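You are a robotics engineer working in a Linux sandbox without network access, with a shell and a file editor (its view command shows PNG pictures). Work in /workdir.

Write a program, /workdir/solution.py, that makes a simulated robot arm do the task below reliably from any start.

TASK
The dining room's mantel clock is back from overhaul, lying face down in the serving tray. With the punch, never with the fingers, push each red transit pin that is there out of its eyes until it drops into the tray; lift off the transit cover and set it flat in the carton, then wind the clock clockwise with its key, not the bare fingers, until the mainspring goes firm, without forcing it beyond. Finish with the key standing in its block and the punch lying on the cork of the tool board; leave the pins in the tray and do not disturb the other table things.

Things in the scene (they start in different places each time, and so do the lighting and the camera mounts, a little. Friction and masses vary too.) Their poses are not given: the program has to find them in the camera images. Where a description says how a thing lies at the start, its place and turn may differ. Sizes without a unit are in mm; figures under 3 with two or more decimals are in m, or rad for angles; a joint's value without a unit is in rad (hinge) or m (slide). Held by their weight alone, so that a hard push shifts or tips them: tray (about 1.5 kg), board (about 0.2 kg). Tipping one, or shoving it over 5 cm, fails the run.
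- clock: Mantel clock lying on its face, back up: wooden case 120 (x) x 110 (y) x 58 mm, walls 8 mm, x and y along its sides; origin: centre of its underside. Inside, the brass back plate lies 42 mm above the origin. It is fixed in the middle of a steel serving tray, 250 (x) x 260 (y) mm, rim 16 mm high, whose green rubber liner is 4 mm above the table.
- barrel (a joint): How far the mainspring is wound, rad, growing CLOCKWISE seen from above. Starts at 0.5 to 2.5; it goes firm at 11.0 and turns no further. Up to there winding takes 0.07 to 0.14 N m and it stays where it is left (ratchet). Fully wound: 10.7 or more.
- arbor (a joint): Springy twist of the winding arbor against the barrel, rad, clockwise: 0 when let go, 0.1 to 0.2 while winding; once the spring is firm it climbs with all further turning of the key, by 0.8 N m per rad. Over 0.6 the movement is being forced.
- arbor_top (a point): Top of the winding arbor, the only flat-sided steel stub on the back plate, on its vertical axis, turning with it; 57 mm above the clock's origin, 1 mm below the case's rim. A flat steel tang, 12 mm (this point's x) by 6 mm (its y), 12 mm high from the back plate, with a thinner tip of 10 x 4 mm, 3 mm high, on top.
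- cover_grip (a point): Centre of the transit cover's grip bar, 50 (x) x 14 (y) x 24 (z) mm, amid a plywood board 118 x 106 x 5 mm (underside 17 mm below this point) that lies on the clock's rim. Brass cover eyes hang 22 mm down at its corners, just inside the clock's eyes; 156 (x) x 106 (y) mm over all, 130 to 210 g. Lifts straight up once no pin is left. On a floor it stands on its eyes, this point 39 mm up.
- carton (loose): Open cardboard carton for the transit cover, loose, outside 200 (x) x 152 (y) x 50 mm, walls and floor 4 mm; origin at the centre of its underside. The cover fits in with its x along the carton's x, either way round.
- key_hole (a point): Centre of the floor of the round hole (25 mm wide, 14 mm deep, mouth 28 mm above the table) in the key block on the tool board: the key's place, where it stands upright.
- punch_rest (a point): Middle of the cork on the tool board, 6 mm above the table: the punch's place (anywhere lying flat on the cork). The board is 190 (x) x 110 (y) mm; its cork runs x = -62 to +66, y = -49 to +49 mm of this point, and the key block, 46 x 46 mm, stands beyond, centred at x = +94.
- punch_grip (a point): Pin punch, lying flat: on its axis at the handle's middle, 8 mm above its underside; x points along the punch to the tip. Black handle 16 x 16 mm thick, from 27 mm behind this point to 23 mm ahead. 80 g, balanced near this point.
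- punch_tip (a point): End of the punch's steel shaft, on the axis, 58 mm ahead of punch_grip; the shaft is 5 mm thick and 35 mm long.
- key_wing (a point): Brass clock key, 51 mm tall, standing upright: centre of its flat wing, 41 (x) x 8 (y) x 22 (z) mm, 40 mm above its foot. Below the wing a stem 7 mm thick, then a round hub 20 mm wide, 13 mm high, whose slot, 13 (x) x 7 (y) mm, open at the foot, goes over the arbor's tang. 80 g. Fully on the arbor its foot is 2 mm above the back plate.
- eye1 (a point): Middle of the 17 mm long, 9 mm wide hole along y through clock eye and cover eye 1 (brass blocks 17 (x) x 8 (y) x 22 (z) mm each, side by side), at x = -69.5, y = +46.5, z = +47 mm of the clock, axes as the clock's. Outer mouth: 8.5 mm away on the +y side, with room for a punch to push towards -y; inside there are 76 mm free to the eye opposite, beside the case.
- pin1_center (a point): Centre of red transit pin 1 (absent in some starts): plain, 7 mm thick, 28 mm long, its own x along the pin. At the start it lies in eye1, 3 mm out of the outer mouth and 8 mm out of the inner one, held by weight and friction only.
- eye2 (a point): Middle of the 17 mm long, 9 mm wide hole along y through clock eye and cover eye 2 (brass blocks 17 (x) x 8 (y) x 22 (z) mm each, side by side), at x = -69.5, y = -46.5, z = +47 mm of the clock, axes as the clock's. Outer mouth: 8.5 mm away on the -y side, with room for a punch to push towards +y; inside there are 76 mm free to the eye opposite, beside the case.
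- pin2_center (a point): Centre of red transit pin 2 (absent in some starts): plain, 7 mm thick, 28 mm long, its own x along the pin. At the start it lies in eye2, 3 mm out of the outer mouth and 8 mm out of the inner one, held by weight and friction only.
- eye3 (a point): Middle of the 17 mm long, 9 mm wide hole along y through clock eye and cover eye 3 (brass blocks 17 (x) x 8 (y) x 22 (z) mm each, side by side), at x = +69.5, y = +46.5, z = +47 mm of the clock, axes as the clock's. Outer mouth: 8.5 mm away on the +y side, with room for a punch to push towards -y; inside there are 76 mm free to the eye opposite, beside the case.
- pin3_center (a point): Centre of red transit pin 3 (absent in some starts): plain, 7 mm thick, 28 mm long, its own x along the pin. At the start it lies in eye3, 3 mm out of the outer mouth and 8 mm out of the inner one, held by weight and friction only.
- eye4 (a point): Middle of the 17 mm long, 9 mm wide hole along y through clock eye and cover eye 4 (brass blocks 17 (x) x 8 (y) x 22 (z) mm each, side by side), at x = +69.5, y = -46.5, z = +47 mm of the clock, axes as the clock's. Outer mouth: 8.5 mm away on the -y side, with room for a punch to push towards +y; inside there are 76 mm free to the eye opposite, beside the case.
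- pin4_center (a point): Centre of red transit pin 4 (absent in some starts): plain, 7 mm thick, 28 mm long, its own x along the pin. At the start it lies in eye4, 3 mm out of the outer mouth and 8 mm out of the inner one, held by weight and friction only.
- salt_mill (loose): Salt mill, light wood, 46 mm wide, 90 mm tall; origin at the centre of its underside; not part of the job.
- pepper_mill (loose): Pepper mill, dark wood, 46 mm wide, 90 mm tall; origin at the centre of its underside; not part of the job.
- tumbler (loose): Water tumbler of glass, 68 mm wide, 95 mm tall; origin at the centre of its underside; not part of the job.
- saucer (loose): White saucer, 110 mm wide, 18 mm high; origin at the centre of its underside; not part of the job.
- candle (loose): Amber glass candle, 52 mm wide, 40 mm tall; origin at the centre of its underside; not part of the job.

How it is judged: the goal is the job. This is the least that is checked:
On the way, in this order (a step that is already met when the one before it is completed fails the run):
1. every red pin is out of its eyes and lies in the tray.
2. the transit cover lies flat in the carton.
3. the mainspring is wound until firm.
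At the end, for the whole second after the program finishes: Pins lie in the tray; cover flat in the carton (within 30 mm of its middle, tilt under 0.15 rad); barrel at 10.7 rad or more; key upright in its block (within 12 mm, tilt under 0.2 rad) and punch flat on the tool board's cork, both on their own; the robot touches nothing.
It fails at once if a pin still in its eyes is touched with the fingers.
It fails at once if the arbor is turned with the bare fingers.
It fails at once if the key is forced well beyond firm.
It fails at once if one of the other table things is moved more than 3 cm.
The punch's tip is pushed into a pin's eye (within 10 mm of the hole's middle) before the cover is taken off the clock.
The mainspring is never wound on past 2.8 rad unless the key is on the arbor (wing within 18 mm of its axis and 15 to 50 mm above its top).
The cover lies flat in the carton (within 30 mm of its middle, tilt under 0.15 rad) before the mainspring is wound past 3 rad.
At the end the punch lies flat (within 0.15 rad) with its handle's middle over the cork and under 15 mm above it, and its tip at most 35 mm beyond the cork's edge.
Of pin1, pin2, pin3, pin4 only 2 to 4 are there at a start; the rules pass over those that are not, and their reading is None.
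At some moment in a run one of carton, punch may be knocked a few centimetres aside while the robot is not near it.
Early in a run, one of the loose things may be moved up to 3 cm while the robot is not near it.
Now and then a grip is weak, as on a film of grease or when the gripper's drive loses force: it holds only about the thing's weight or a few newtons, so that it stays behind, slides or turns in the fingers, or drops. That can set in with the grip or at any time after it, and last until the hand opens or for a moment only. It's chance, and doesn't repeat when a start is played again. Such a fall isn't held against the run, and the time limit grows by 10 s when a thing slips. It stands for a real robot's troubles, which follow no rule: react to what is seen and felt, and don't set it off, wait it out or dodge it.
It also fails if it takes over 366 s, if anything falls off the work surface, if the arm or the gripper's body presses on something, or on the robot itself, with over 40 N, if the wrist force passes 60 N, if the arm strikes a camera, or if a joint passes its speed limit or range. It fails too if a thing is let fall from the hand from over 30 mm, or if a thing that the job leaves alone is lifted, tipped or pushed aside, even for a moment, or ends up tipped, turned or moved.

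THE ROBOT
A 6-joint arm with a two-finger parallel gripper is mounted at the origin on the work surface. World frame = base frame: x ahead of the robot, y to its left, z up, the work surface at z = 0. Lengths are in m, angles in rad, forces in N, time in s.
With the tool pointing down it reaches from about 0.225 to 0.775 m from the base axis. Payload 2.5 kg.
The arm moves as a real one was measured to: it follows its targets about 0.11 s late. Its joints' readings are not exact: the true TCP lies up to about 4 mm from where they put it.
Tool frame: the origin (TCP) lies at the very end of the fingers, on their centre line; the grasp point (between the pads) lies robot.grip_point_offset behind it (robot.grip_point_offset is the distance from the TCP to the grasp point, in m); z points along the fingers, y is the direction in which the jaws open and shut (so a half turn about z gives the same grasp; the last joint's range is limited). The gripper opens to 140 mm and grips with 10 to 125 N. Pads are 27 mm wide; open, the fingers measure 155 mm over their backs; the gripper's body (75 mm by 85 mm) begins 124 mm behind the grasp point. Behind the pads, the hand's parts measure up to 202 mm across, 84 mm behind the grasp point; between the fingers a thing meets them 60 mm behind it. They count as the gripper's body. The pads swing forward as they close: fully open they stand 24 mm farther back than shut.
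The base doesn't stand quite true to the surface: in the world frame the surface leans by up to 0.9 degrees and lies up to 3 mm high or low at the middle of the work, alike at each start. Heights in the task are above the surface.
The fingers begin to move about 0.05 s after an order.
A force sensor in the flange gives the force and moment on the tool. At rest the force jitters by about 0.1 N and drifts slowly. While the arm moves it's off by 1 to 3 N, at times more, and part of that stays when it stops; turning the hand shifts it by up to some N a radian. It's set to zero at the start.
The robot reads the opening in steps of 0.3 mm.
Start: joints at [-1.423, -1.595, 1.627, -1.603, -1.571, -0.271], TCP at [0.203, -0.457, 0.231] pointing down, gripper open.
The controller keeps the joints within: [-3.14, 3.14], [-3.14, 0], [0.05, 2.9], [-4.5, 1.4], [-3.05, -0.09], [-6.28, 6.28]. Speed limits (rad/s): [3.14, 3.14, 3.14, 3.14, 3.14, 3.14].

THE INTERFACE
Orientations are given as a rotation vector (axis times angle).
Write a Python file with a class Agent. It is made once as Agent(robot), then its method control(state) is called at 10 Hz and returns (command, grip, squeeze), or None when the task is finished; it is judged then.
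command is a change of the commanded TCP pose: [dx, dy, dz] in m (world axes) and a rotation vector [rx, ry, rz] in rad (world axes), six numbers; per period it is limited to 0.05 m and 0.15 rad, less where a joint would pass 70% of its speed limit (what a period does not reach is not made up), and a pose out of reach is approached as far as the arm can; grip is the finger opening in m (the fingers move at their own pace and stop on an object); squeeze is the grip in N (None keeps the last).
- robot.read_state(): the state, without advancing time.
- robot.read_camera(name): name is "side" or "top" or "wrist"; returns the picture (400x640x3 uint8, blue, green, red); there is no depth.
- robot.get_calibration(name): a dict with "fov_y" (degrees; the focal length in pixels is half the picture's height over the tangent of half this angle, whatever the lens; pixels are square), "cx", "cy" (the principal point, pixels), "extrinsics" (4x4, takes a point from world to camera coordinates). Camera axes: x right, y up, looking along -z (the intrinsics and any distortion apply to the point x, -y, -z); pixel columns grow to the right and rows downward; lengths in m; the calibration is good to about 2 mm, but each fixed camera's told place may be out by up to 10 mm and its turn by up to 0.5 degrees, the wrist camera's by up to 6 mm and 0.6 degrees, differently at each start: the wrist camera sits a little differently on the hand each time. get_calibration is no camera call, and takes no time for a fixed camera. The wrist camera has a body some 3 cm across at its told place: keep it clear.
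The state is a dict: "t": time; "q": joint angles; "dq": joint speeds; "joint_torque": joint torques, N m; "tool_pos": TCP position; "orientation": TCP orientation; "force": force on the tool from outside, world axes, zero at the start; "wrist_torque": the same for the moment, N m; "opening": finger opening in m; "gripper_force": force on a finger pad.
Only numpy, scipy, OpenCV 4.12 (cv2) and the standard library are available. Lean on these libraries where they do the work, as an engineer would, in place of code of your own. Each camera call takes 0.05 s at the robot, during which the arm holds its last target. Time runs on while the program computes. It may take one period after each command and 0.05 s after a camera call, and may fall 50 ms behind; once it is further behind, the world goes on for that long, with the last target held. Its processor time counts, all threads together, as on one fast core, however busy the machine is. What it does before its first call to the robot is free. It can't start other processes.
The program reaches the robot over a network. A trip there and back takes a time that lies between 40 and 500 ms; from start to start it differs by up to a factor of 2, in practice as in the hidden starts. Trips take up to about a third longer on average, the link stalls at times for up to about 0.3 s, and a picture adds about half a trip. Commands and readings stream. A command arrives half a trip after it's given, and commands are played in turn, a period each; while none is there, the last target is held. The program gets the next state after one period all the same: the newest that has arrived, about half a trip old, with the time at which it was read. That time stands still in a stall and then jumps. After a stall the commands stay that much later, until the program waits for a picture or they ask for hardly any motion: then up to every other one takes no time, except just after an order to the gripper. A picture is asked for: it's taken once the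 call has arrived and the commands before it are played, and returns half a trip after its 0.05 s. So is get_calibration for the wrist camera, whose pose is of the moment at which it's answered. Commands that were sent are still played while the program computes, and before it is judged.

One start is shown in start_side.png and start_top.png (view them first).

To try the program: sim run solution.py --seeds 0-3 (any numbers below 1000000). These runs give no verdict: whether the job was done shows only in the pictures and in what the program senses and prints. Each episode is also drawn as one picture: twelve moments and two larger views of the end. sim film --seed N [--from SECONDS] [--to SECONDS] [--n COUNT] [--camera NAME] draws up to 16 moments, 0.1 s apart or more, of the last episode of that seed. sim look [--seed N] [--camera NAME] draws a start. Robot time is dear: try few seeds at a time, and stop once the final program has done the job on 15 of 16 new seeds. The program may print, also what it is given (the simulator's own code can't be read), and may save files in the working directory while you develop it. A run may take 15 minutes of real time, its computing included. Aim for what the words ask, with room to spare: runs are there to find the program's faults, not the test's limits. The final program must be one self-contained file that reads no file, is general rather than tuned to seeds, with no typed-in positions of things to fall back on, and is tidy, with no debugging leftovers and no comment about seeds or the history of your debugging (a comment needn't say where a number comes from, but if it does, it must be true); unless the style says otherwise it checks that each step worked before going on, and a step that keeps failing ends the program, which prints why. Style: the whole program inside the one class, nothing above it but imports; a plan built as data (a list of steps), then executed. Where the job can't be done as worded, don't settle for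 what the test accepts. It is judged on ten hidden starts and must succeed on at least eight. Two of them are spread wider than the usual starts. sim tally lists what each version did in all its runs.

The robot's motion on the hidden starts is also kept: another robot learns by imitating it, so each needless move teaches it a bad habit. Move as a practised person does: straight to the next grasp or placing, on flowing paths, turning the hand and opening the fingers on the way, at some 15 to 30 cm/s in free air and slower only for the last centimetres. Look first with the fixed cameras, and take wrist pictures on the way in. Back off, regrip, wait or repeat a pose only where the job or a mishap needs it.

View /workdir/start_side.png

View /workdir/start_top.png

```bash
cd /workdir; ls -la; sim --help; sim run --help; sim look --help; sim film --help; nproc; python3 -c "import cv2,scipy,numpy;print(cv2.__version__,scipy.__version__,numpy.__version__)"; pip list 2>/dev/null
```

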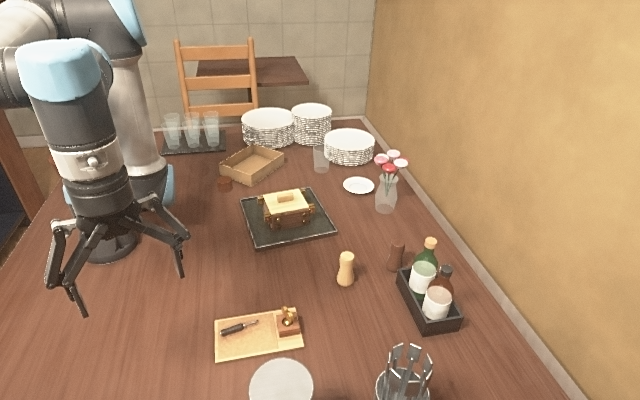

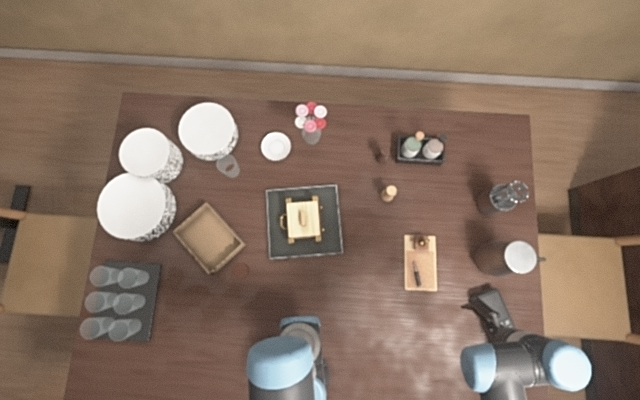

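```text
total 712
drwxr-xr-x  3 agent agent   4096 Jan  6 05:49 .
drwxr-xr-x 23 root  root    4096 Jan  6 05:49 ..
drwxr-xr-x  2 agent agent   4096 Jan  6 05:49 pics
-rw-r--r--  1 agent agent 356455 Jan  1  1970 start_side.png
-rw-r--r--  1 agent agent 353810 Jan  1  1970 start_top.png
usage: sim [-h] {run,look,film,tally} ...

positional arguments:
  {run,look,film,tally}

options:
  -h, --help            show this help message and exit
usage: sim run [-h] [--seeds SEEDS] [--film] program

positional arguments:
  program

options:
  -h, --help     show this help message and exit
  --seeds SEEDS
  --film
usage: sim look [-h] [--seed SEED] [--camera CAMERA]

options:
  -h, --help       show this help message and exit
  --seed SEED
  --camera CAMERA
usage: sim film [-h] [--seed SEED] [--from START] [--to STOP] [--n N]
                [--camera CAMERA]

options:
  -h, --help       show this help message and exit
  --seed SEED
  --from START
  --to STOP
  --n N
  --camera CAMERA
4
4.12.0 1.16.1 2.3.5
```

```bash
cd /workdir; for s in 0 1 2 3; do sim look --seed $s; done; sim look --seed 0 --camera wrist; ls -la pics; sim tally
```

```text
picture: /workdir/pics/look_1.png
picture: /workdir/pics/look_2.png
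picture: /workdir/pics/look_3.png
picture: /workdir/pics/look_4.png
picture: /workdir/pics/look_5.png
total 1808
drwxr-xr-x 2 agent agent   4096 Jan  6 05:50 .
drwxr-xr-x 3 agent agent   4096 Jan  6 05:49 ..
-rw-r--r-- 1 agent agent 370961 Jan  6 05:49 look_1.png
-rw-r--r-- 1 agent agent 370495 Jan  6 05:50 look_2.png
-rw-r--r-- 1 agent agent 373061 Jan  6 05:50 look_3.png
-rw-r--r-- 1 agent agent 381100 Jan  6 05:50 look_4.png
-rw-r--r-- 1 agent agent 332175 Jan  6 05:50 look_5.png
no runs yet
```

View /workdir/pics/look_1.png

View /workdir/pics/look_5.png

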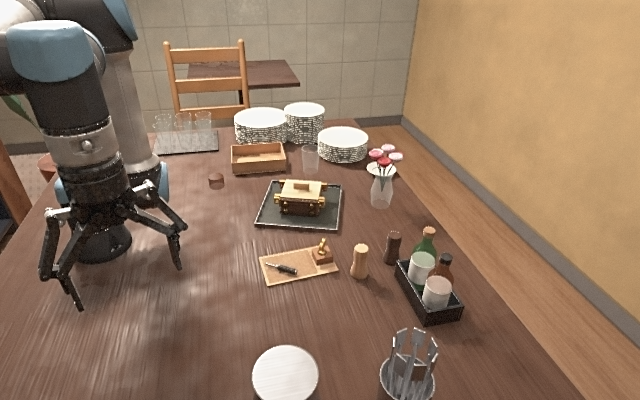

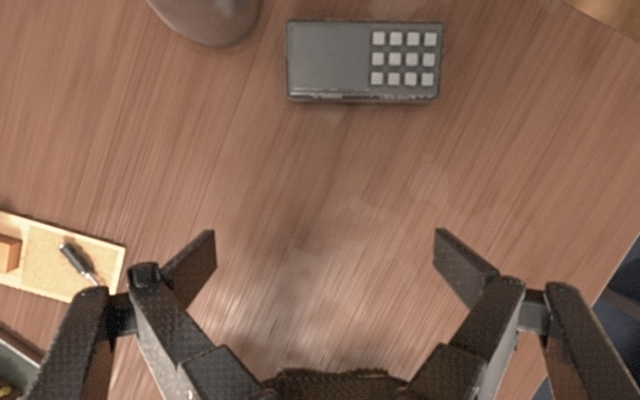

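```bash
cd /workdir; mkdir -p data dev; cat > dev/probe0.py <<'E'
import numpy as np, cv2, pickle, time, os
class Agent:
    def __init__(s, robot):
        s.r=robot
    def control(s, st):
        r=s.r
        d={'st':st}
        for n in ['top','side','wrist']:
            d[n]=r.read_camera(n); d[n+'_cal']=r.get_calibration(n)
            print(n, r.read_state()['t'], d[n+'_cal'])
        print(st, r.grip_point_offset, [a for a in dir(r) if not a.startswith('_')])
        pickle.dump(d,open('/workdir/data/p0_%d.pkl'%time.time_ns(),'wb'))
        return None
E
time sim run dev/probe0.py --seeds 0; ls data pics
```

```text
seed 0: ran (2.27 s)
  peaks (forces smoothed over 0.04 s; joint_speed as a share of its limit): {'wrist_N': 0.02, 'joint_speed': 0.0}
  printed:
    top 0.1917 {'fov_y': 59.161626614165925, 'cx': 316.45472818034875, 'cy': 195.7116172496134, 'extrinsics': array([[-0.02746414, -0.99958792, -0.00834897, -0.00399763],
           [ 0.97816657, -0.02859489,  0.20584581, -0.60344754],
           [-0.20599972, -0.00251331,  0.97854882, -1.16639563],
           [ 0.        ,  0.        ,  0.        ,  1.        ]])}
    side 0.4667 {'fov_y': 54.90092941922578, 'cx': 313.6431991773475, 'cy': 202.26996092892003, 'extrinsics': array([[ 0.97495652, -0.22235744,  0.00411853, -0.58814207],
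           [ 0.11846631,  0.5349264 ,  0.83655214, -0.12327124],
           [-0.1882167 , -0.81511405,  0.54787184, -1.08311515],
           [ 0.        ,  0.        ,  0.        ,  1.        ]])}
    wrist 0.8917 {'fov_y': 63.27782935334048, 'cx': 321.61981288260046, 'cy': 199.6974468312425, 'extrinsics': array([[-9.13732954e-01, -4.06314774e-01,  6.26981909e-04,
             9.72130088e-04],
           [ 3.96453517e-01, -8.91892447e-01, -2.17606232e-01,
            -4.60665986e-01],
           [ 8.89758277e-02, -1.98585416e-01,  9.76036441e-01,
            -5.70237259e-01],
           [ 0.00000000e+00,  0.00000000e+00,  0.00000000e+00,
             1.00000000e+00]])}
    {'t': 0.0, 'q': array([-1.423308, -1.5945  ,  1.6272  , -1.6035  , -1.5708  , -0.271308]), 'dq': array([ 2.53231514e-04, -1.35658354e-04, -6.67427205e-05, -5.23215918e-04,
            3.01027984e-04,  1.04236992e-06]), 'joint_torque': array([-1.28218345e-01, -2.21024394e+01, -2.37393774e+01, -2.66885931e+00,
           -5.39748731e-03,  2.64612394e-03]), 'tool_pos': array([ 0.20333452, -0.45679703,  0.23119886]), 'orientation': array([ 2.63468620e+00, -1.71114010e+00, -5.04849034e-07]), 'force': array([0., 0., 0.]), 'wrist_torque': array([-4.73592192e-05, -6.66359344e-04,  4.03087697e-04]), 'gripper_force': 0.0, 'opening': 0.140007} 0.0188 ['IKError', 'get_calibration', 'grip_point_offset', 'read_camera', 'read_state']
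1 run
data:
p0_1799214632215772790.pkl

pics:
look_1.png
look_2.png
look_3.png
look_4.png
look_5.png

real	0m7.198s
user	0m0.042s
sys	0m0.008s
```

```bash
cd /workdir; for s in 0 1 2 3 4 5 6 7 8 9 10 11; do sim look --seed $s --camera top; done >/dev/null; ls pics; cat > dev/mont.py <<'E'
import cv2,sys,numpy as np
out=sys.argv[1]; cols=int(sys.argv[2]); fs=sys.argv[3:]
ims=[cv2.imread(f) for f in fs]
while len(ims)%cols: ims.append(np.zeros_like(ims[0]))
cv2.imwrite(out,np.vstack([np.hstack(ims[i:i+cols]) for i in range(0,len(ims),cols)]))
E
python3 dev/mont.py m.png 3 $(for i in $(seq 6 17); do echo pics/look_$i.png; done)
python3 - <<'E'
import pickle,glob,numpy as np
from scipy.spatial.transform import Rotation as R
np.set_printoptions(precision=4,suppress=True)
d=pickle.load(open(glob.glob('data/p0*')[0],'rb'))
T=np.eye(4);T[:3,:3]=R.from_rotvec(d['st']['orientation']).as_matrix();T[:3,3]=d['st']['tool_pos']
print(T)
print(np.linalg.inv(T)@np.linalg.inv(d['wrist_cal']['extrinsics']))
for n in ['top','side']: print(np.linalg.inv(d[n+'_cal']['extrinsics']))
E
```

View /workdir/m.png

```text
look_1.png
look_10.png
look_11.png
look_12.png
look_13.png
look_14.png
look_15.png
look_16.png
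look_17.png
look_2.png
look_3.png
look_4.png
look_5.png
look_6.png
look_7.png
look_8.png
look_9.png
[[ 0.4067 -0.9136 -0.      0.2033]
 [-0.9136 -0.4067 -0.     -0.4568]
 [ 0.      0.     -1.      0.2312]
 [ 0.      0.      0.      1.    ]]
[[-0.0004  0.976   0.2176  0.0737]
 [ 1.      0.0005 -0.0005 -0.001 ]
 [-0.0006  0.2176 -0.976  -0.2251]
 [ 0.      0.      0.      1.    ]]
[[-0.0275  0.9782 -0.206   0.3499]
 [-0.9996 -0.0286 -0.0025 -0.0242]
 [-0.0083  0.2058  0.9785  1.2656]
 [ 0.      0.      0.      1.    ]]
[[ 0.975   0.1185 -0.1882  0.3842]
 [-0.2224  0.5349 -0.8151 -0.9477]
 [ 0.0041  0.8366  0.5479  0.699 ]
 [ 0.      0.      0.      1.    ]]
```

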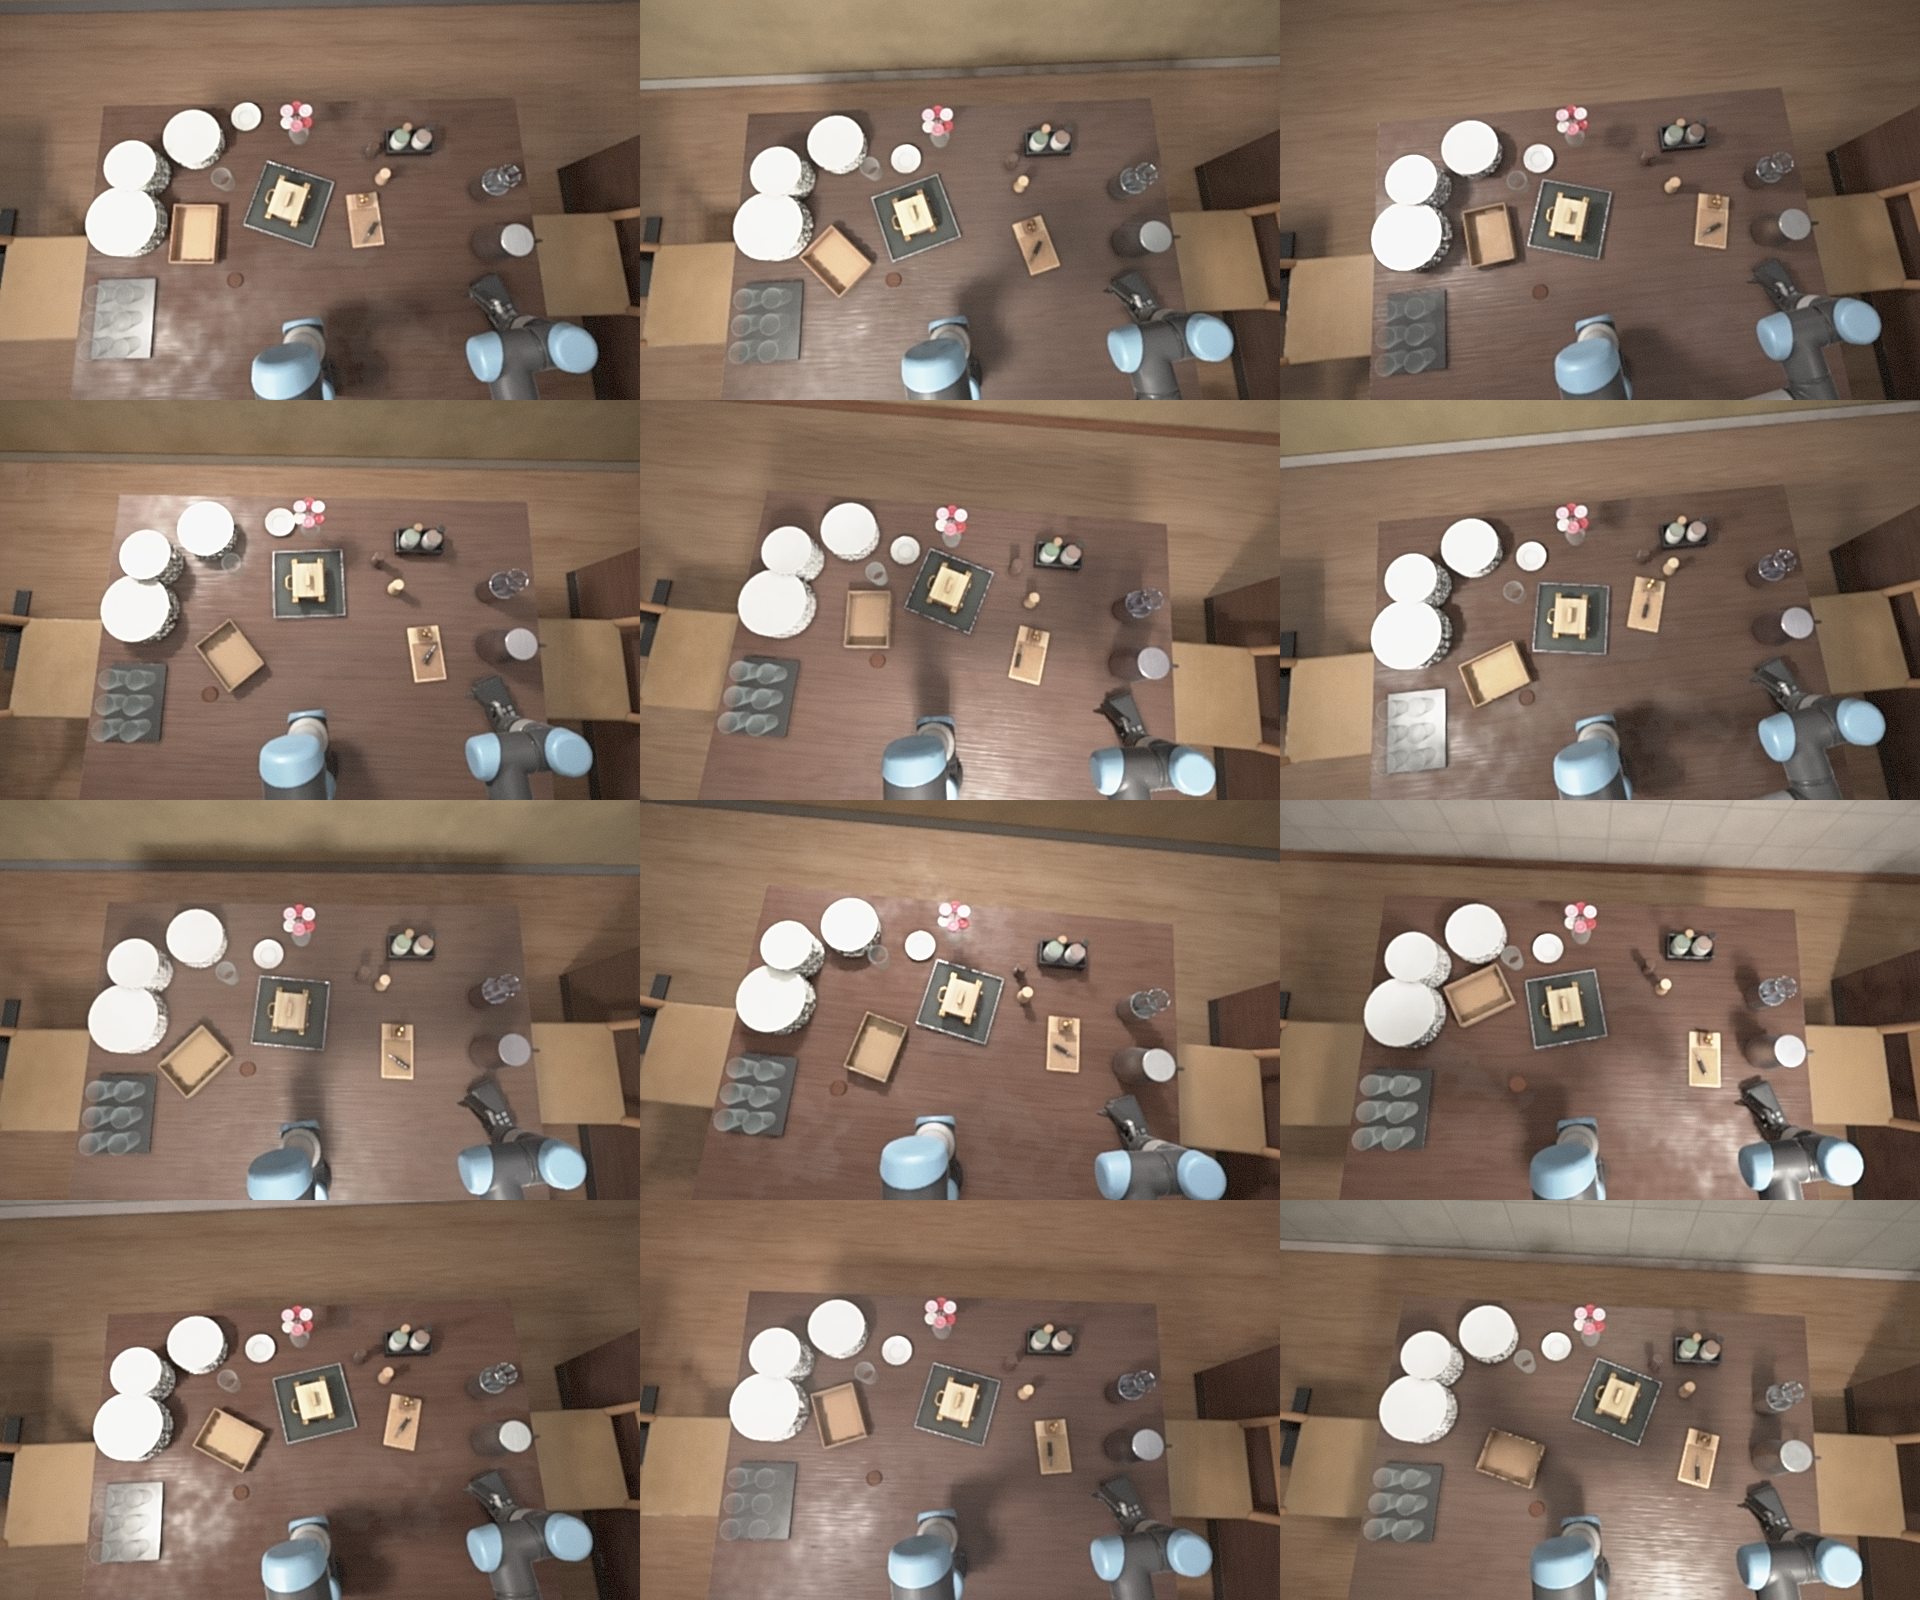

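```bash
cd /workdir; rm data/*; sed -i '/print/d' dev/probe0.py; time sim run dev/probe0.py --seeds 0-15 | grep seed; ls data | head -20
python3 - <<'E'
import pickle,glob,numpy as np,cv2
from scipy.spatial.transform import Rotation as R
np.set_printoptions(precision=4,suppress=True,linewidth=200)
ims=[]
for f in sorted(glob.glob('data/p0*')):
    d=pickle.load(open(f,'rb'))
    T=np.eye(4);T[:3,:3]=R.from_rotvec(d['st']['orientation']).as_matrix();T[:3,3]=d['st']['tool_pos']
    M=np.linalg.inv(T)@np.linalg.inv(d['wrist_cal']['extrinsics'])
    c=d['wrist_cal'];print(M[:3,3],R.from_matrix(M[:3,:3]).as_rotvec(),round(c['fov_y'],2),round(c['cx'],1),round(c['cy'],1),d['st']['tool_pos'],round(d['top_cal']['fov_y'],2))
    ims.append(d['wrist'])
cv2.imwrite('m.png',np.vstack([np.hstack(ims[i:i+3]) for i in (0,3,6)]))
E
```

View /workdir/m.png

```text
seed 0: ran (2.27 s)
seed 1: ran (2.27 s)
seed 2: ran (2.35 s)
seed 3: ran (2.49 s)
seed 4: ran (2.17 s)
seed 5: ran (2.15 s)
seed 6: ran (2.48 s)
seed 7: ran (2.48 s)
seed 8: ran (2.54 s)
seed 9: ran (2.54 s)
seed 10: ran (2.06 s)
seed 11: ran (2.36 s)
seed 12: ran (2.13 s)
seed 13: ran (2.1 s)
seed 14: ran (2.21 s)
seed 15: ran (2.36 s)
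p0_1799214774618380698.pkl
p0_1799214776803455340.pkl
p0_1799214776859524776.pkl
p0_1799214776902105193.pkl
p0_1799214782019710335.pkl
p0_1799214784511403728.pkl
p0_1799214784821440308.pkl
p0_1799214784932228541.pkl
p0_1799214789065199086.pkl
p0_1799214791093360693.pkl
p0_1799214791689228878.pkl
p0_1799214791796501687.pkl
p0_1799214796448061941.pkl
p0_1799214798622839705.pkl
p0_1799214799266338929.pkl
p0_1799214799669266568.pkl
[ 0.0737 -0.001  -0.2251] [2.1048 2.1057 0.2312] 63.28 321.6 199.7 [ 0.2033 -0.4568  0.2312] 59.16
[ 0.0737 -0.001  -0.2251] [2.1048 2.1057 0.2312] 63.28 321.6 199.7 [ 0.2033 -0.4568  0.2312] 59.16
[ 0.0737 -0.001  -0.2251] [2.1048 2.1057 0.2312] 63.28 321.6 199.7 [ 0.2033 -0.4568  0.2312] 59.16
[ 0.0737 -0.001  -0.2251] [2.1048 2.1057 0.2312] 63.28 321.6 199.7 [ 0.2033 -0.4568  0.2312] 59.16
[ 0.0737 -0.001  -0.2251] [2.1048 2.1057 0.2312] 63.28 321.6 199.7 [ 0.2033 -0.4568  0.2312] 59.16
[ 0.0737 -0.001  -0.2251] [2.1048 2.1057 0.2312] 63.28 321.6 199.7 [ 0.2033 -0.4568  0.2312] 59.16
[ 0.0737 -0.001  -0.2251] [2.1048 2.1057 0.2312] 63.28 321.6 199.7 [ 0.2033 -0.4568  0.2312] 59.16
[ 0.0737 -0.001  -0.2251] [2.1048 2.1057 0.2312] 63.28 321.6 199.7 [ 0.2033 -0.4568  0.2312] 59.16
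[ 0.0737 -0.001  -0.2251] [2.1048 2.1057 0.2312] 63.28 321.6 199.7 [ 0.2033 -0.4568  0.2312] 59.16
[ 0.0737 -0.001  -0.2251] [2.1048 2.1057 0.2312] 63.28 321.6 199.7 [ 0.2033 -0.4568  0.2312] 59.16
[ 0.0737 -0.001  -0.2251] [2.1048 2.1057 0.2312] 63.28 321.6 199.7 [ 0.2033 -0.4568  0.2312] 59.16
[ 0.0737 -0.001  -0.2251] [2.1048 2.1057 0.2312] 63.28 321.6 199.7 [ 0.2033 -0.4568  0.2312] 59.16
[ 0.0737 -0.001  -0.2251] [2.1048 2.1057 0.2312] 63.28 321.6 199.7 [ 0.2033 -0.4568  0.2312] 59.16
[ 0.0737 -0.001  -0.2251] [2.1048 2.1057 0.2312] 63.28 321.6 199.7 [ 0.2033 -0.4568  0.2312] 59.16
[ 0.0737 -0.001  -0.2251] [2.1048 2.1057 0.2312] 63.28 321.6 199.7 [ 0.2033 -0.4568  0.2312] 59.16
[ 0.0737 -0.001  -0.2251] [2.1048 2.1057 0.2312] 63.28 321.6 199.7 [ 0.2033 -0.4568  0.2312] 59.16

real	0m31.381s
user	0m0.058s
sys	0m0.007s
```

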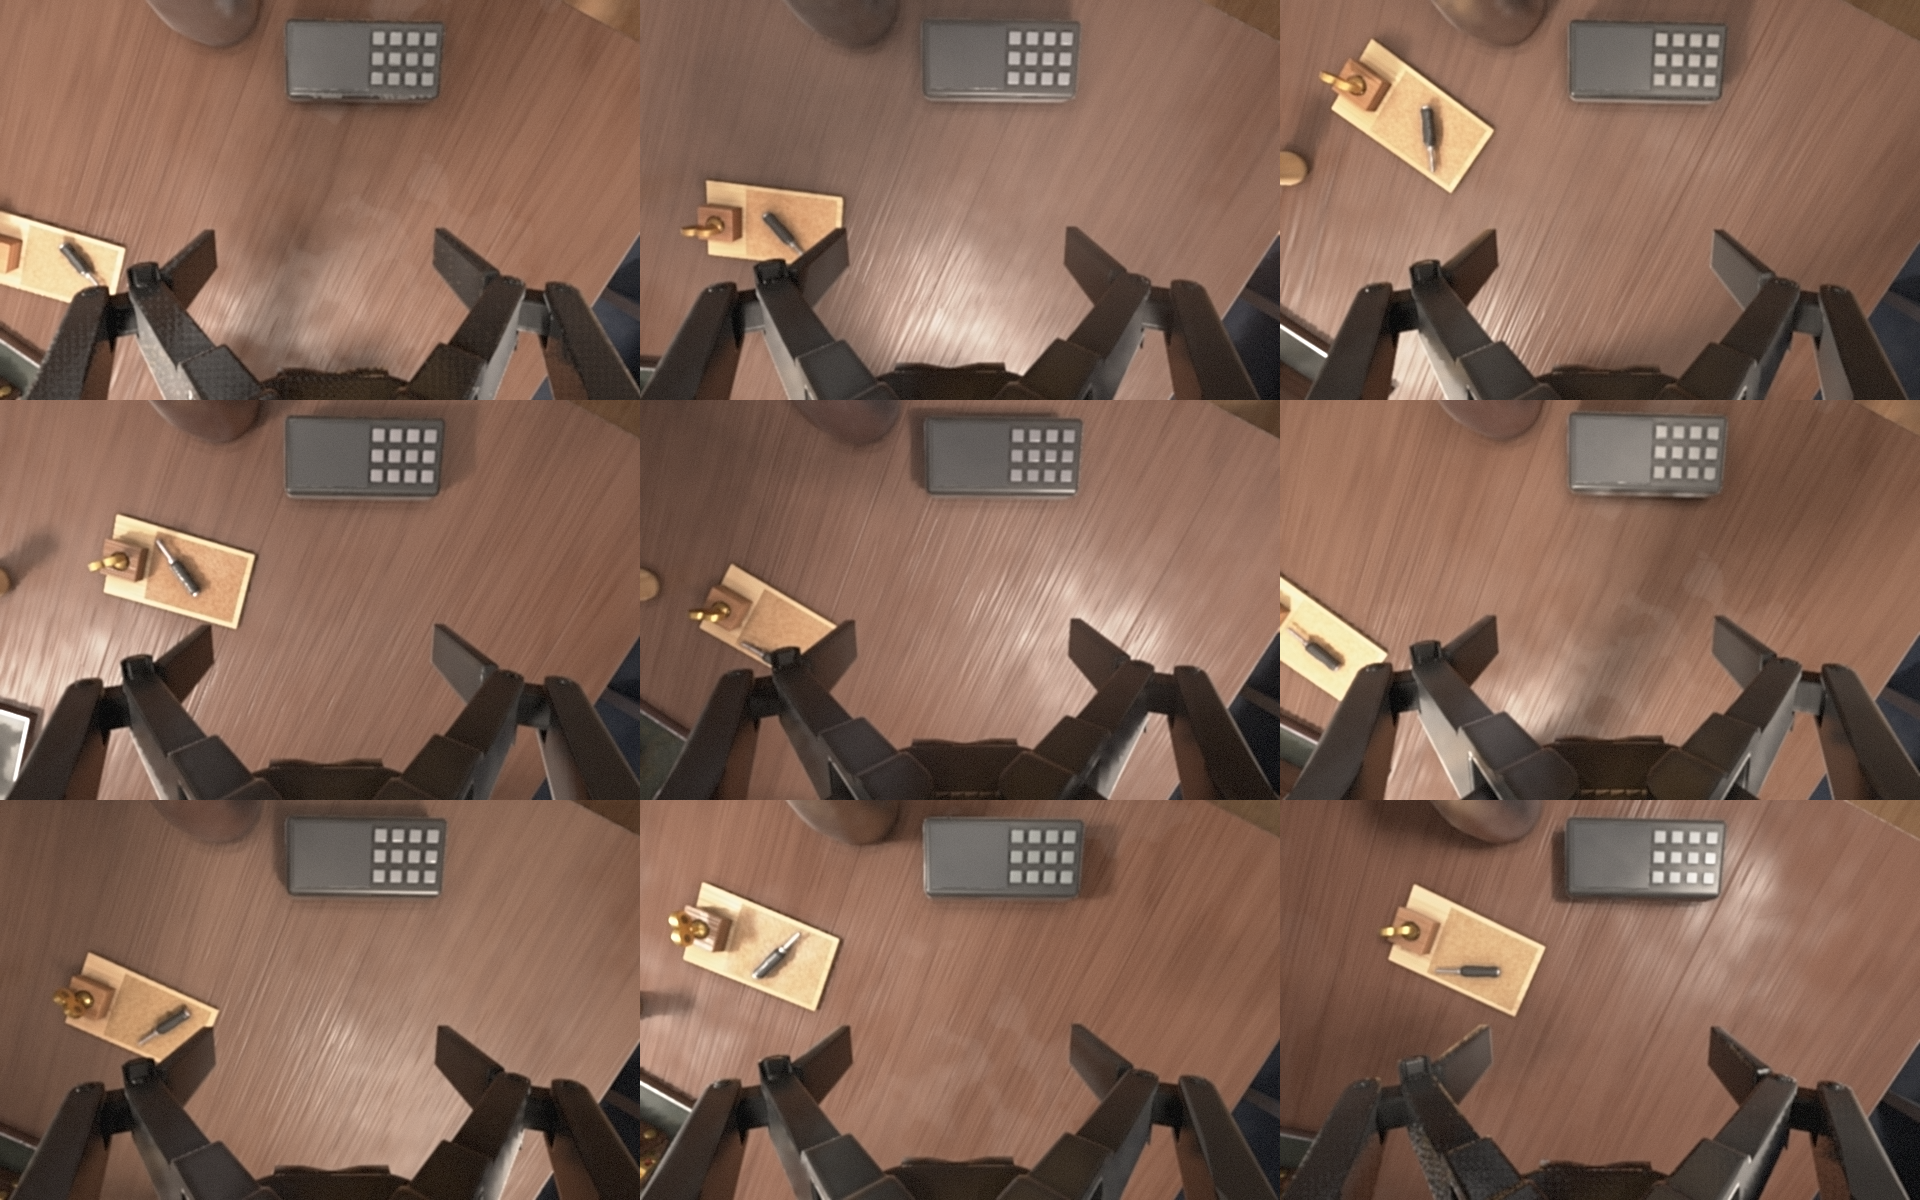

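```bash
cd /workdir; cat > dev/c1.py <<'E'
import pickle,glob,numpy as np,cv2
def rect(img,cal,z,res=0.003):
    f=200/np.tan(np.radians(cal['fov_y'])/2);E=cal['extrinsics']
    X,Y=np.meshgrid(np.arange(0.15,0.85,res),np.arange(-0.62,0.62,res),indexing='ij')
    P=np.stack([X,Y,0*X+z],-1)@E[:3,:3].T+E[:3,3]
    u=cal['cx']+f*P[...,0]/-P[...,2];v=cal['cy']-f*P[...,1]/-P[...,2]
    return cv2.remap(img,u.astype('f4'),v.astype('f4'),cv2.INTER_LINEAR)
if __name__=='__main__':
  rows=[]
  for f in sorted(glob.glob('data/p0*'))[:8]:
    d=pickle.load(open(f,'rb'));r=rect(d['top'],d['top_cal'],0.01)
    b,g,rr=[r[...,i].astype('f4')+4 for i in range(3)]
    s=b+g+rr
    yel=(g-b)/s; red=(rr-g)/s
    v=lambda a:cv2.cvtColor(np.clip(a,0,255).astype('u1'),cv2.COLOR_GRAY2BGR)
    rows.append(np.hstack([r,v(yel*1500),v(red*1500+50),v((g-b)*4)]))
  cv2.imwrite('m.png',np.vstack(rows))
E
python3 dev/c1.py
```

View /workdir/m.png

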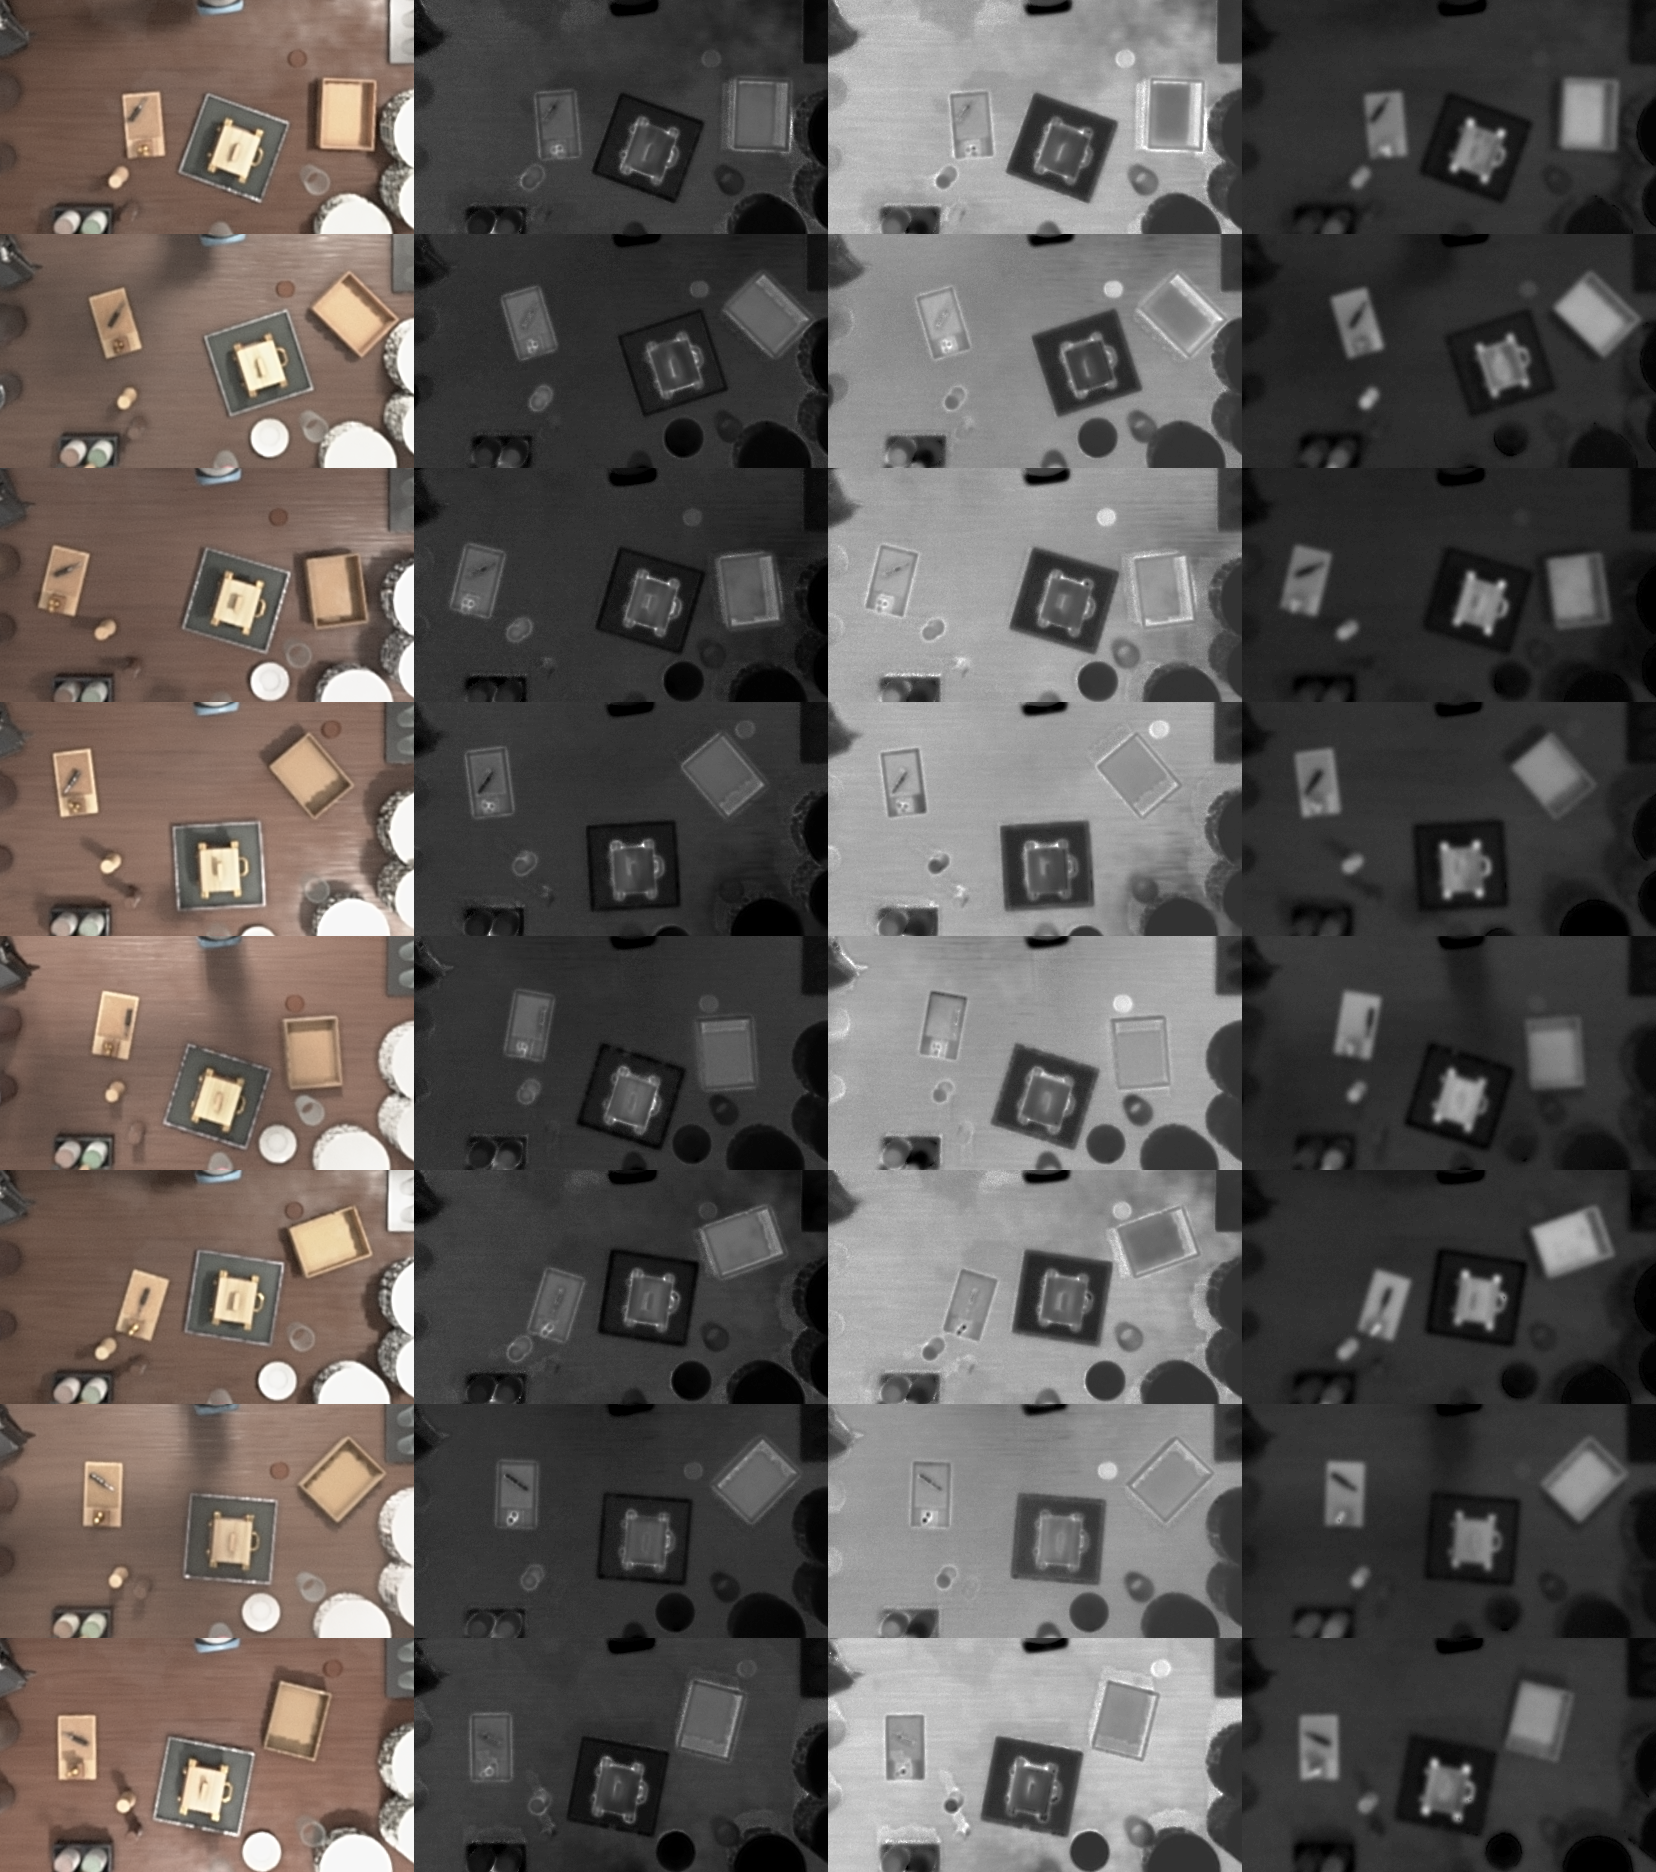

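```bash
cd /workdir; cat > dev/base.py <<'E'
import numpy as np, cv2, pickle, time
from scipy.spatial.transform import Rotation
class Base:
    def __init__(self, robot):
        self.robot=robot; self.job=None; self.log=[]; self.trace=[]
    def control(self, state):
        self.state=state
        if self.job is None:
            self.cmd=np.r_[state['tool_pos'], state['q'][0]-state['q'][5]]
            self.grip=0.14; self.squeeze=40
            self.job=self.run()
        goal=next(self.job,None)
        self.trace.append((dict(state),self.cmd.copy(),self.grip))
        if goal is None:
            f='/workdir/data/r_%d.pkl'%time.time_ns(); print(f)
            pickle.dump((self.log,self.trace),open(f,'wb')); return None
        d=goal-self.cmd; self.cmd=np.array(goal)
        return np.r_[d[:3],0,0,d[3]], self.grip, self.squeeze
    def hold(self,n):
        for _ in range(n): yield self.cmd
    def move(self,*pts,v=0.25):
        for p in pts:
            p=np.array(p,float); a=self.cmd.copy()
            T=max(np.linalg.norm(p[:3]-a[:3])/v,abs(p[3]-a[3])/1.3)*1.5+0.1
            n=int(np.ceil(T*10))
            for i in range(1,n+1):
                s=i/n; yield a+(p-a)*(3*s*s-2*s**3)
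    def snap(self,tag,name='wrist'):
        yield from self.hold(4)
        img=self.robot.read_camera(name); st=self.robot.read_state(); cal=self.robot.get_calibration(name)
        self.log.append(dict(tag=tag,img=img,st=st,cal=cal,cmd=self.cmd.copy()))
        print(tag, st['t'], np.round((st['tool_pos']-self.cmd[:3])*1000,2), st['force'].round(2), st['wrist_torque'].round(3), st['opening'])
def rect(img,cal,z,res=0.004):
    f=200/np.tan(np.radians(cal['fov_y'])/2);E=cal['extrinsics']
    X,Y=np.meshgrid(np.arange(0.1,0.9,res),np.arange(-0.66,0.66,res),indexing='ij')
    P=np.stack([X,Y,0*X+z],-1)@E[:3,:3].T+E[:3,3]
    u=cal['cx']+f*P[...,0]/-P[...,2];v=cal['cy']-f*P[...,1]/-P[...,2]
    return cv2.remap(img,u.astype('f4'),v.astype('f4'),cv2.INTER_LINEAR)
def match(m,boxes,R,angs,res=0.004):
    n=int(R/res); X,Y=np.meshgrid(np.arange(-n,n+1)*res,np.arange(-n,n+1)*res,indexing='ij')
    best=(-1,)
    for a in angs:
        x=X*np.cos(a)+Y*np.sin(a); y=-X*np.sin(a)+Y*np.cos(a); t=np.zeros_like(X)
        for cx,cy,sx,sy,val in boxes:
            w=np.clip((sx/2-abs(x-cx))/res+.5,0,1)*np.clip((sy/2-abs(y-cy))/res+.5,0,1); t+=w*(val-t)
        r=cv2.matchTemplate(m,t.astype('f4'),cv2.TM_CCOEFF_NORMED)
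        _,s,_,(j,i)=cv2.minMaxLoc(r)
        if s>best[0]: best=(s,0.1+(i+n)*res,-0.66+(j+n)*res,a)
    return best
def coarse(img,cal):
    out={}
    for name,z,boxes,R in [('clock',0.04,[(0,0,.245,.255,-.5),(0,0,.125,.11,1),(0,.046,.156,.018,1),(0,-.046,.156,.018,1)],.14),('board',0.006,[(0,0,.19,.11,1)],.11),('carton',0.04,[(0,0,.2,.152,1)],.13)]:
        r=rect(img,cal,z).astype('f4'); m=r[...,1]-r[...,0]; m=np.clip(m/np.median(m)-1,-1,1.2)
        out[name]=match(m,boxes,R,np.radians(np.arange(-90,90,4)))
    return out
E
cat > dev/t1.py <<'E'
from base import *
import glob
for f in sorted(glob.glob('/workdir/data/p0*')):
    d=pickle.load(open(f,'rb'));t=time.process_time();o=coarse(d['top'],d['top_cal']);print({k:np.round(v,3).tolist() for k,v in o.items()},round(time.process_time()-t,2))
E
python3 dev/t1.py
cat dev/base.py > dev/probe1.py; cat >> dev/probe1.py <<'E'
class Agent(Base):
    def run(self):
        yield from self.snap('top','top'); yield from self.snap('start')
        o=coarse(self.log[0]['img'],self.log[0]['cal']); self.log[0]['o']=o
        _,x,y,a=o['board']; self.grip=0.05
        yield from self.move([x-0.03,y,0.10,a]); yield from self.snap('board')
        yield from self.move([x+0.03,y,0.10,a+1.57]); yield from self.snap('board')
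        _,x,y,a=o['clock']; c,s=np.cos(a),np.sin(a)
        W=lambda u,v,z,t:[x+c*u-s*v,y+s*u+c*v,z,a+t]
        self.grip=0.016
        yield from self.move(W(0,-.1,.13,1.57)); yield from self.snap('clock')
        yield from self.move(W(-.07,-.125,.055,1.57)); yield from self.snap('clock')
        yield from self.move(W(-.07,-.125,.13,1.57),W(0,0,.13,0)); yield from self.snap('clock')
        yield from self.move(W(0,.1,.13,-1.57)); yield from self.snap('clock')
        yield from self.move(W(.07,.125,.055,-1.57)); yield from self.snap('clock')
        _,x,y,a=o['carton']
        yield from self.move(self.cmd+[0,0,.08,0],[x,y,.15,a]); yield from self.snap('carton')
E
time sim run dev/probe1.py --seeds 0-1
```

```text
{'clock': [0.813, 0.592, 0.08, -0.314], 'board': [0.884, 0.524, -0.188, 0.105], 'carton': [0.88, 0.488, 0.412, -0.035]} 0.28
{'clock': [0.798, 0.536, 0.152, 0.314], 'board': [0.904, 0.412, -0.276, 0.314], 'carton': [0.861, 0.384, 0.428, 0.803]} 0.26
{'clock': [0.786, 0.548, 0.088, -0.244], 'board': [0.841, 0.484, -0.428, -0.244], 'carton': [0.882, 0.512, 0.376, 0.105]} 0.24
{'clock': [0.807, 0.644, 0.036, 0.035], 'board': [0.83, 0.392, -0.396, 0.105], 'carton': [0.895, 0.368, 0.304, 0.733]} 0.27
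{'clock': [0.806, 0.632, 0.032, -0.244], 'board': [0.892, 0.412, -0.276, -0.175], 'carton': [0.934, 0.496, 0.312, 0.035]} 0.27
{'clock': [0.817, 0.532, 0.084, -0.175], 'board': [0.887, 0.552, -0.192, -0.314], 'carton': [0.898, 0.364, 0.36, -1.222]} 0.27
{'clock': [0.839, 0.552, 0.072, -0.105], 'board': [0.883, 0.416, -0.312, -0.035], 'carton': [0.885, 0.372, 0.392, -0.803]} 0.28
{'clock': [0.804, 0.596, -0.012, -0.175], 'board': [0.866, 0.476, -0.392, 0.035], 'carton': [0.924, 0.396, 0.264, -0.244]} 0.28
{'clock': [0.861, 0.568, 0.084, 0.175], 'board': [0.906, 0.388, -0.424, -0.035], 'carton': [0.89, 0.6, 0.392, -1.082]} 0.27
{'clock': [0.753, 0.56, -0.028, -0.244], 'board': [0.915, 0.412, -0.376, 0.105], 'carton': [0.894, 0.504, 0.396, 0.314]} 0.28
{'clock': [0.826, 0.604, 0.0, 0.175], 'board': [0.911, 0.512, -0.32, -0.244], 'carton': [0.924, 0.476, 0.308, 1.082]} 0.3
{'clock': [0.815, 0.592, -0.076, -0.314], 'board': [0.866, 0.392, -0.376, -0.244], 'carton': [0.933, 0.356, 0.292, 1.292]} 0.26
{'clock': [0.835, 0.512, 0.116, -0.175], 'board': [0.91, 0.396, -0.408, -0.175], 'carton': [0.907, 0.404, 0.404, 0.524]} 0.27
{'clock': [0.823, 0.616, 0.024, -0.175], 'board': [0.88, 0.4, -0.432, -0.244], 'carton': [0.927, 0.468, 0.328, -0.733]} 0.27
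{'clock': [0.783, 0.576, -0.016, 0.244], 'board': [0.885, 0.4, -0.308, -0.244], 'carton': [0.939, 0.468, 0.26, 1.152]} 0.28
{'clock': [0.828, 0.548, 0.16, -0.314], 'board': [0.901, 0.388, -0.344, 0.175], 'carton': [0.882, 0.388, 0.42, 0.105]} 0.29
seed 0: ran (24.57 s, 0.13 s of it while the program computed)
  peaks (forces smoothed over 0.04 s; joint_speed as a share of its limit): {'wrist_N': 1.16, 'joint_speed': 0.42}
  printed:
    top 0.5917 [0. 0. 0.] [-0.18  0.28 -0.14] [-0.004  0.015 -0.001] 0.140007
    start 1.2667 [0.01 0.   0.  ] [ 0.25  0.17 -0.3 ] [0.006 0.003 0.003] 0.140007
    board 4.9333 [ 0. -0.  0.] [-6.19 -2.73 -0.  ] [-0.089  0.227  0.054] 0.049833
    board 7.7583 [0.01 0.   0.01] [-3.52 -9.8  -0.8 ] [-0.339  0.131  0.099] 0.049833
    clock 9.825 [ 0. -0. -0.] [-5.18 -8.87 -0.92] [-0.31   0.179  0.094] 0.015933
    clock 11.4417 [0. 0. 0.] [-5.55 -8.58 -0.75] [-0.295  0.19   0.103] 0.015933
    clock 14.875 [0. 0. 0.] [-4.69 -1.46 -0.34] [-0.065  0.172  0.028] 0.015933
    clock 17.7083 [ 0. -0. -0.] [ 2.57 -3.   -0.76] [-0.099 -0.074 -0.005] 0.015933
    clock 19.3417 [0.01 0.   0.  ] [ 3.41 -2.17 -0.22] [-0.078 -0.106 -0.001] 0.015933
    carton 23.0583 [-0.    0.01 -0.  ] [-5.34 -2.36 -0.71] [-0.102  0.186  0.037] 0.015933
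    /workdir/data/r_1799214919981492890.pkl
seed 1: ran (25.07 s, 0.13 s of it while the program computed)
  peaks (forces smoothed over 0.04 s; joint_speed as a share of its limit): {'wrist_N': 1.16, 'joint_speed': 0.44}
  printed:
    top 0.5917 [0. 0. 0.] [-0.18 -0.09  0.  ] [-0.     0.005  0.001] 0.140007
    start 1.275 [0. 0. 0.] [-0.05 -0.04  0.14] [0.003 0.006 0.001] 0.140007
    board 4.1417 [0. 0. 0.] [ 0.66  5.77 -0.67] [0.029 0.018 0.096] 0.049833
    board 6.9667 [ 0.   -0.    0.01] [-3.24  6.45  0.22] [0.032 0.021 0.058] 0.049833
    clock 10.1 [-0.    0.   -0.01] [-4.27  6.39  0.2 ] [0.031 0.034 0.076] 0.015933
    clock 11.725 [ 0.   -0.01  0.  ] [-3.27  6.05  0.28] [0.024 0.013 0.047] 0.015933
    clock 15.15 [ 0. -0.  0.] [ 1.04  4.8  -0.17] [0.014 0.004 0.084] 0.015933
    clock 17.9833 [ 0. -0.  0.] [-0.07  0.21 -0.14] [ 0.     0.016 -0.004] 0.015933
    clock 19.6167 [-0. -0. -0.] [ 0.09 -0.1   0.14] [-0.022  0.006  0.007] 0.015933
    carton 23.5417 [-0. -0.  0.] [0.04 6.52 0.51] [0.015 0.004 0.086] 0.015933
    /workdir/data/r_1799214920548315961.pkl
seed 0 drawn, picture: /workdir/pics/film_19_0.png
seed 1 drawn, picture: /workdir/pics/film_19_1.png
2 run

real	0m49.325s
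user	0m0.048s
sys	0m0.005s
```

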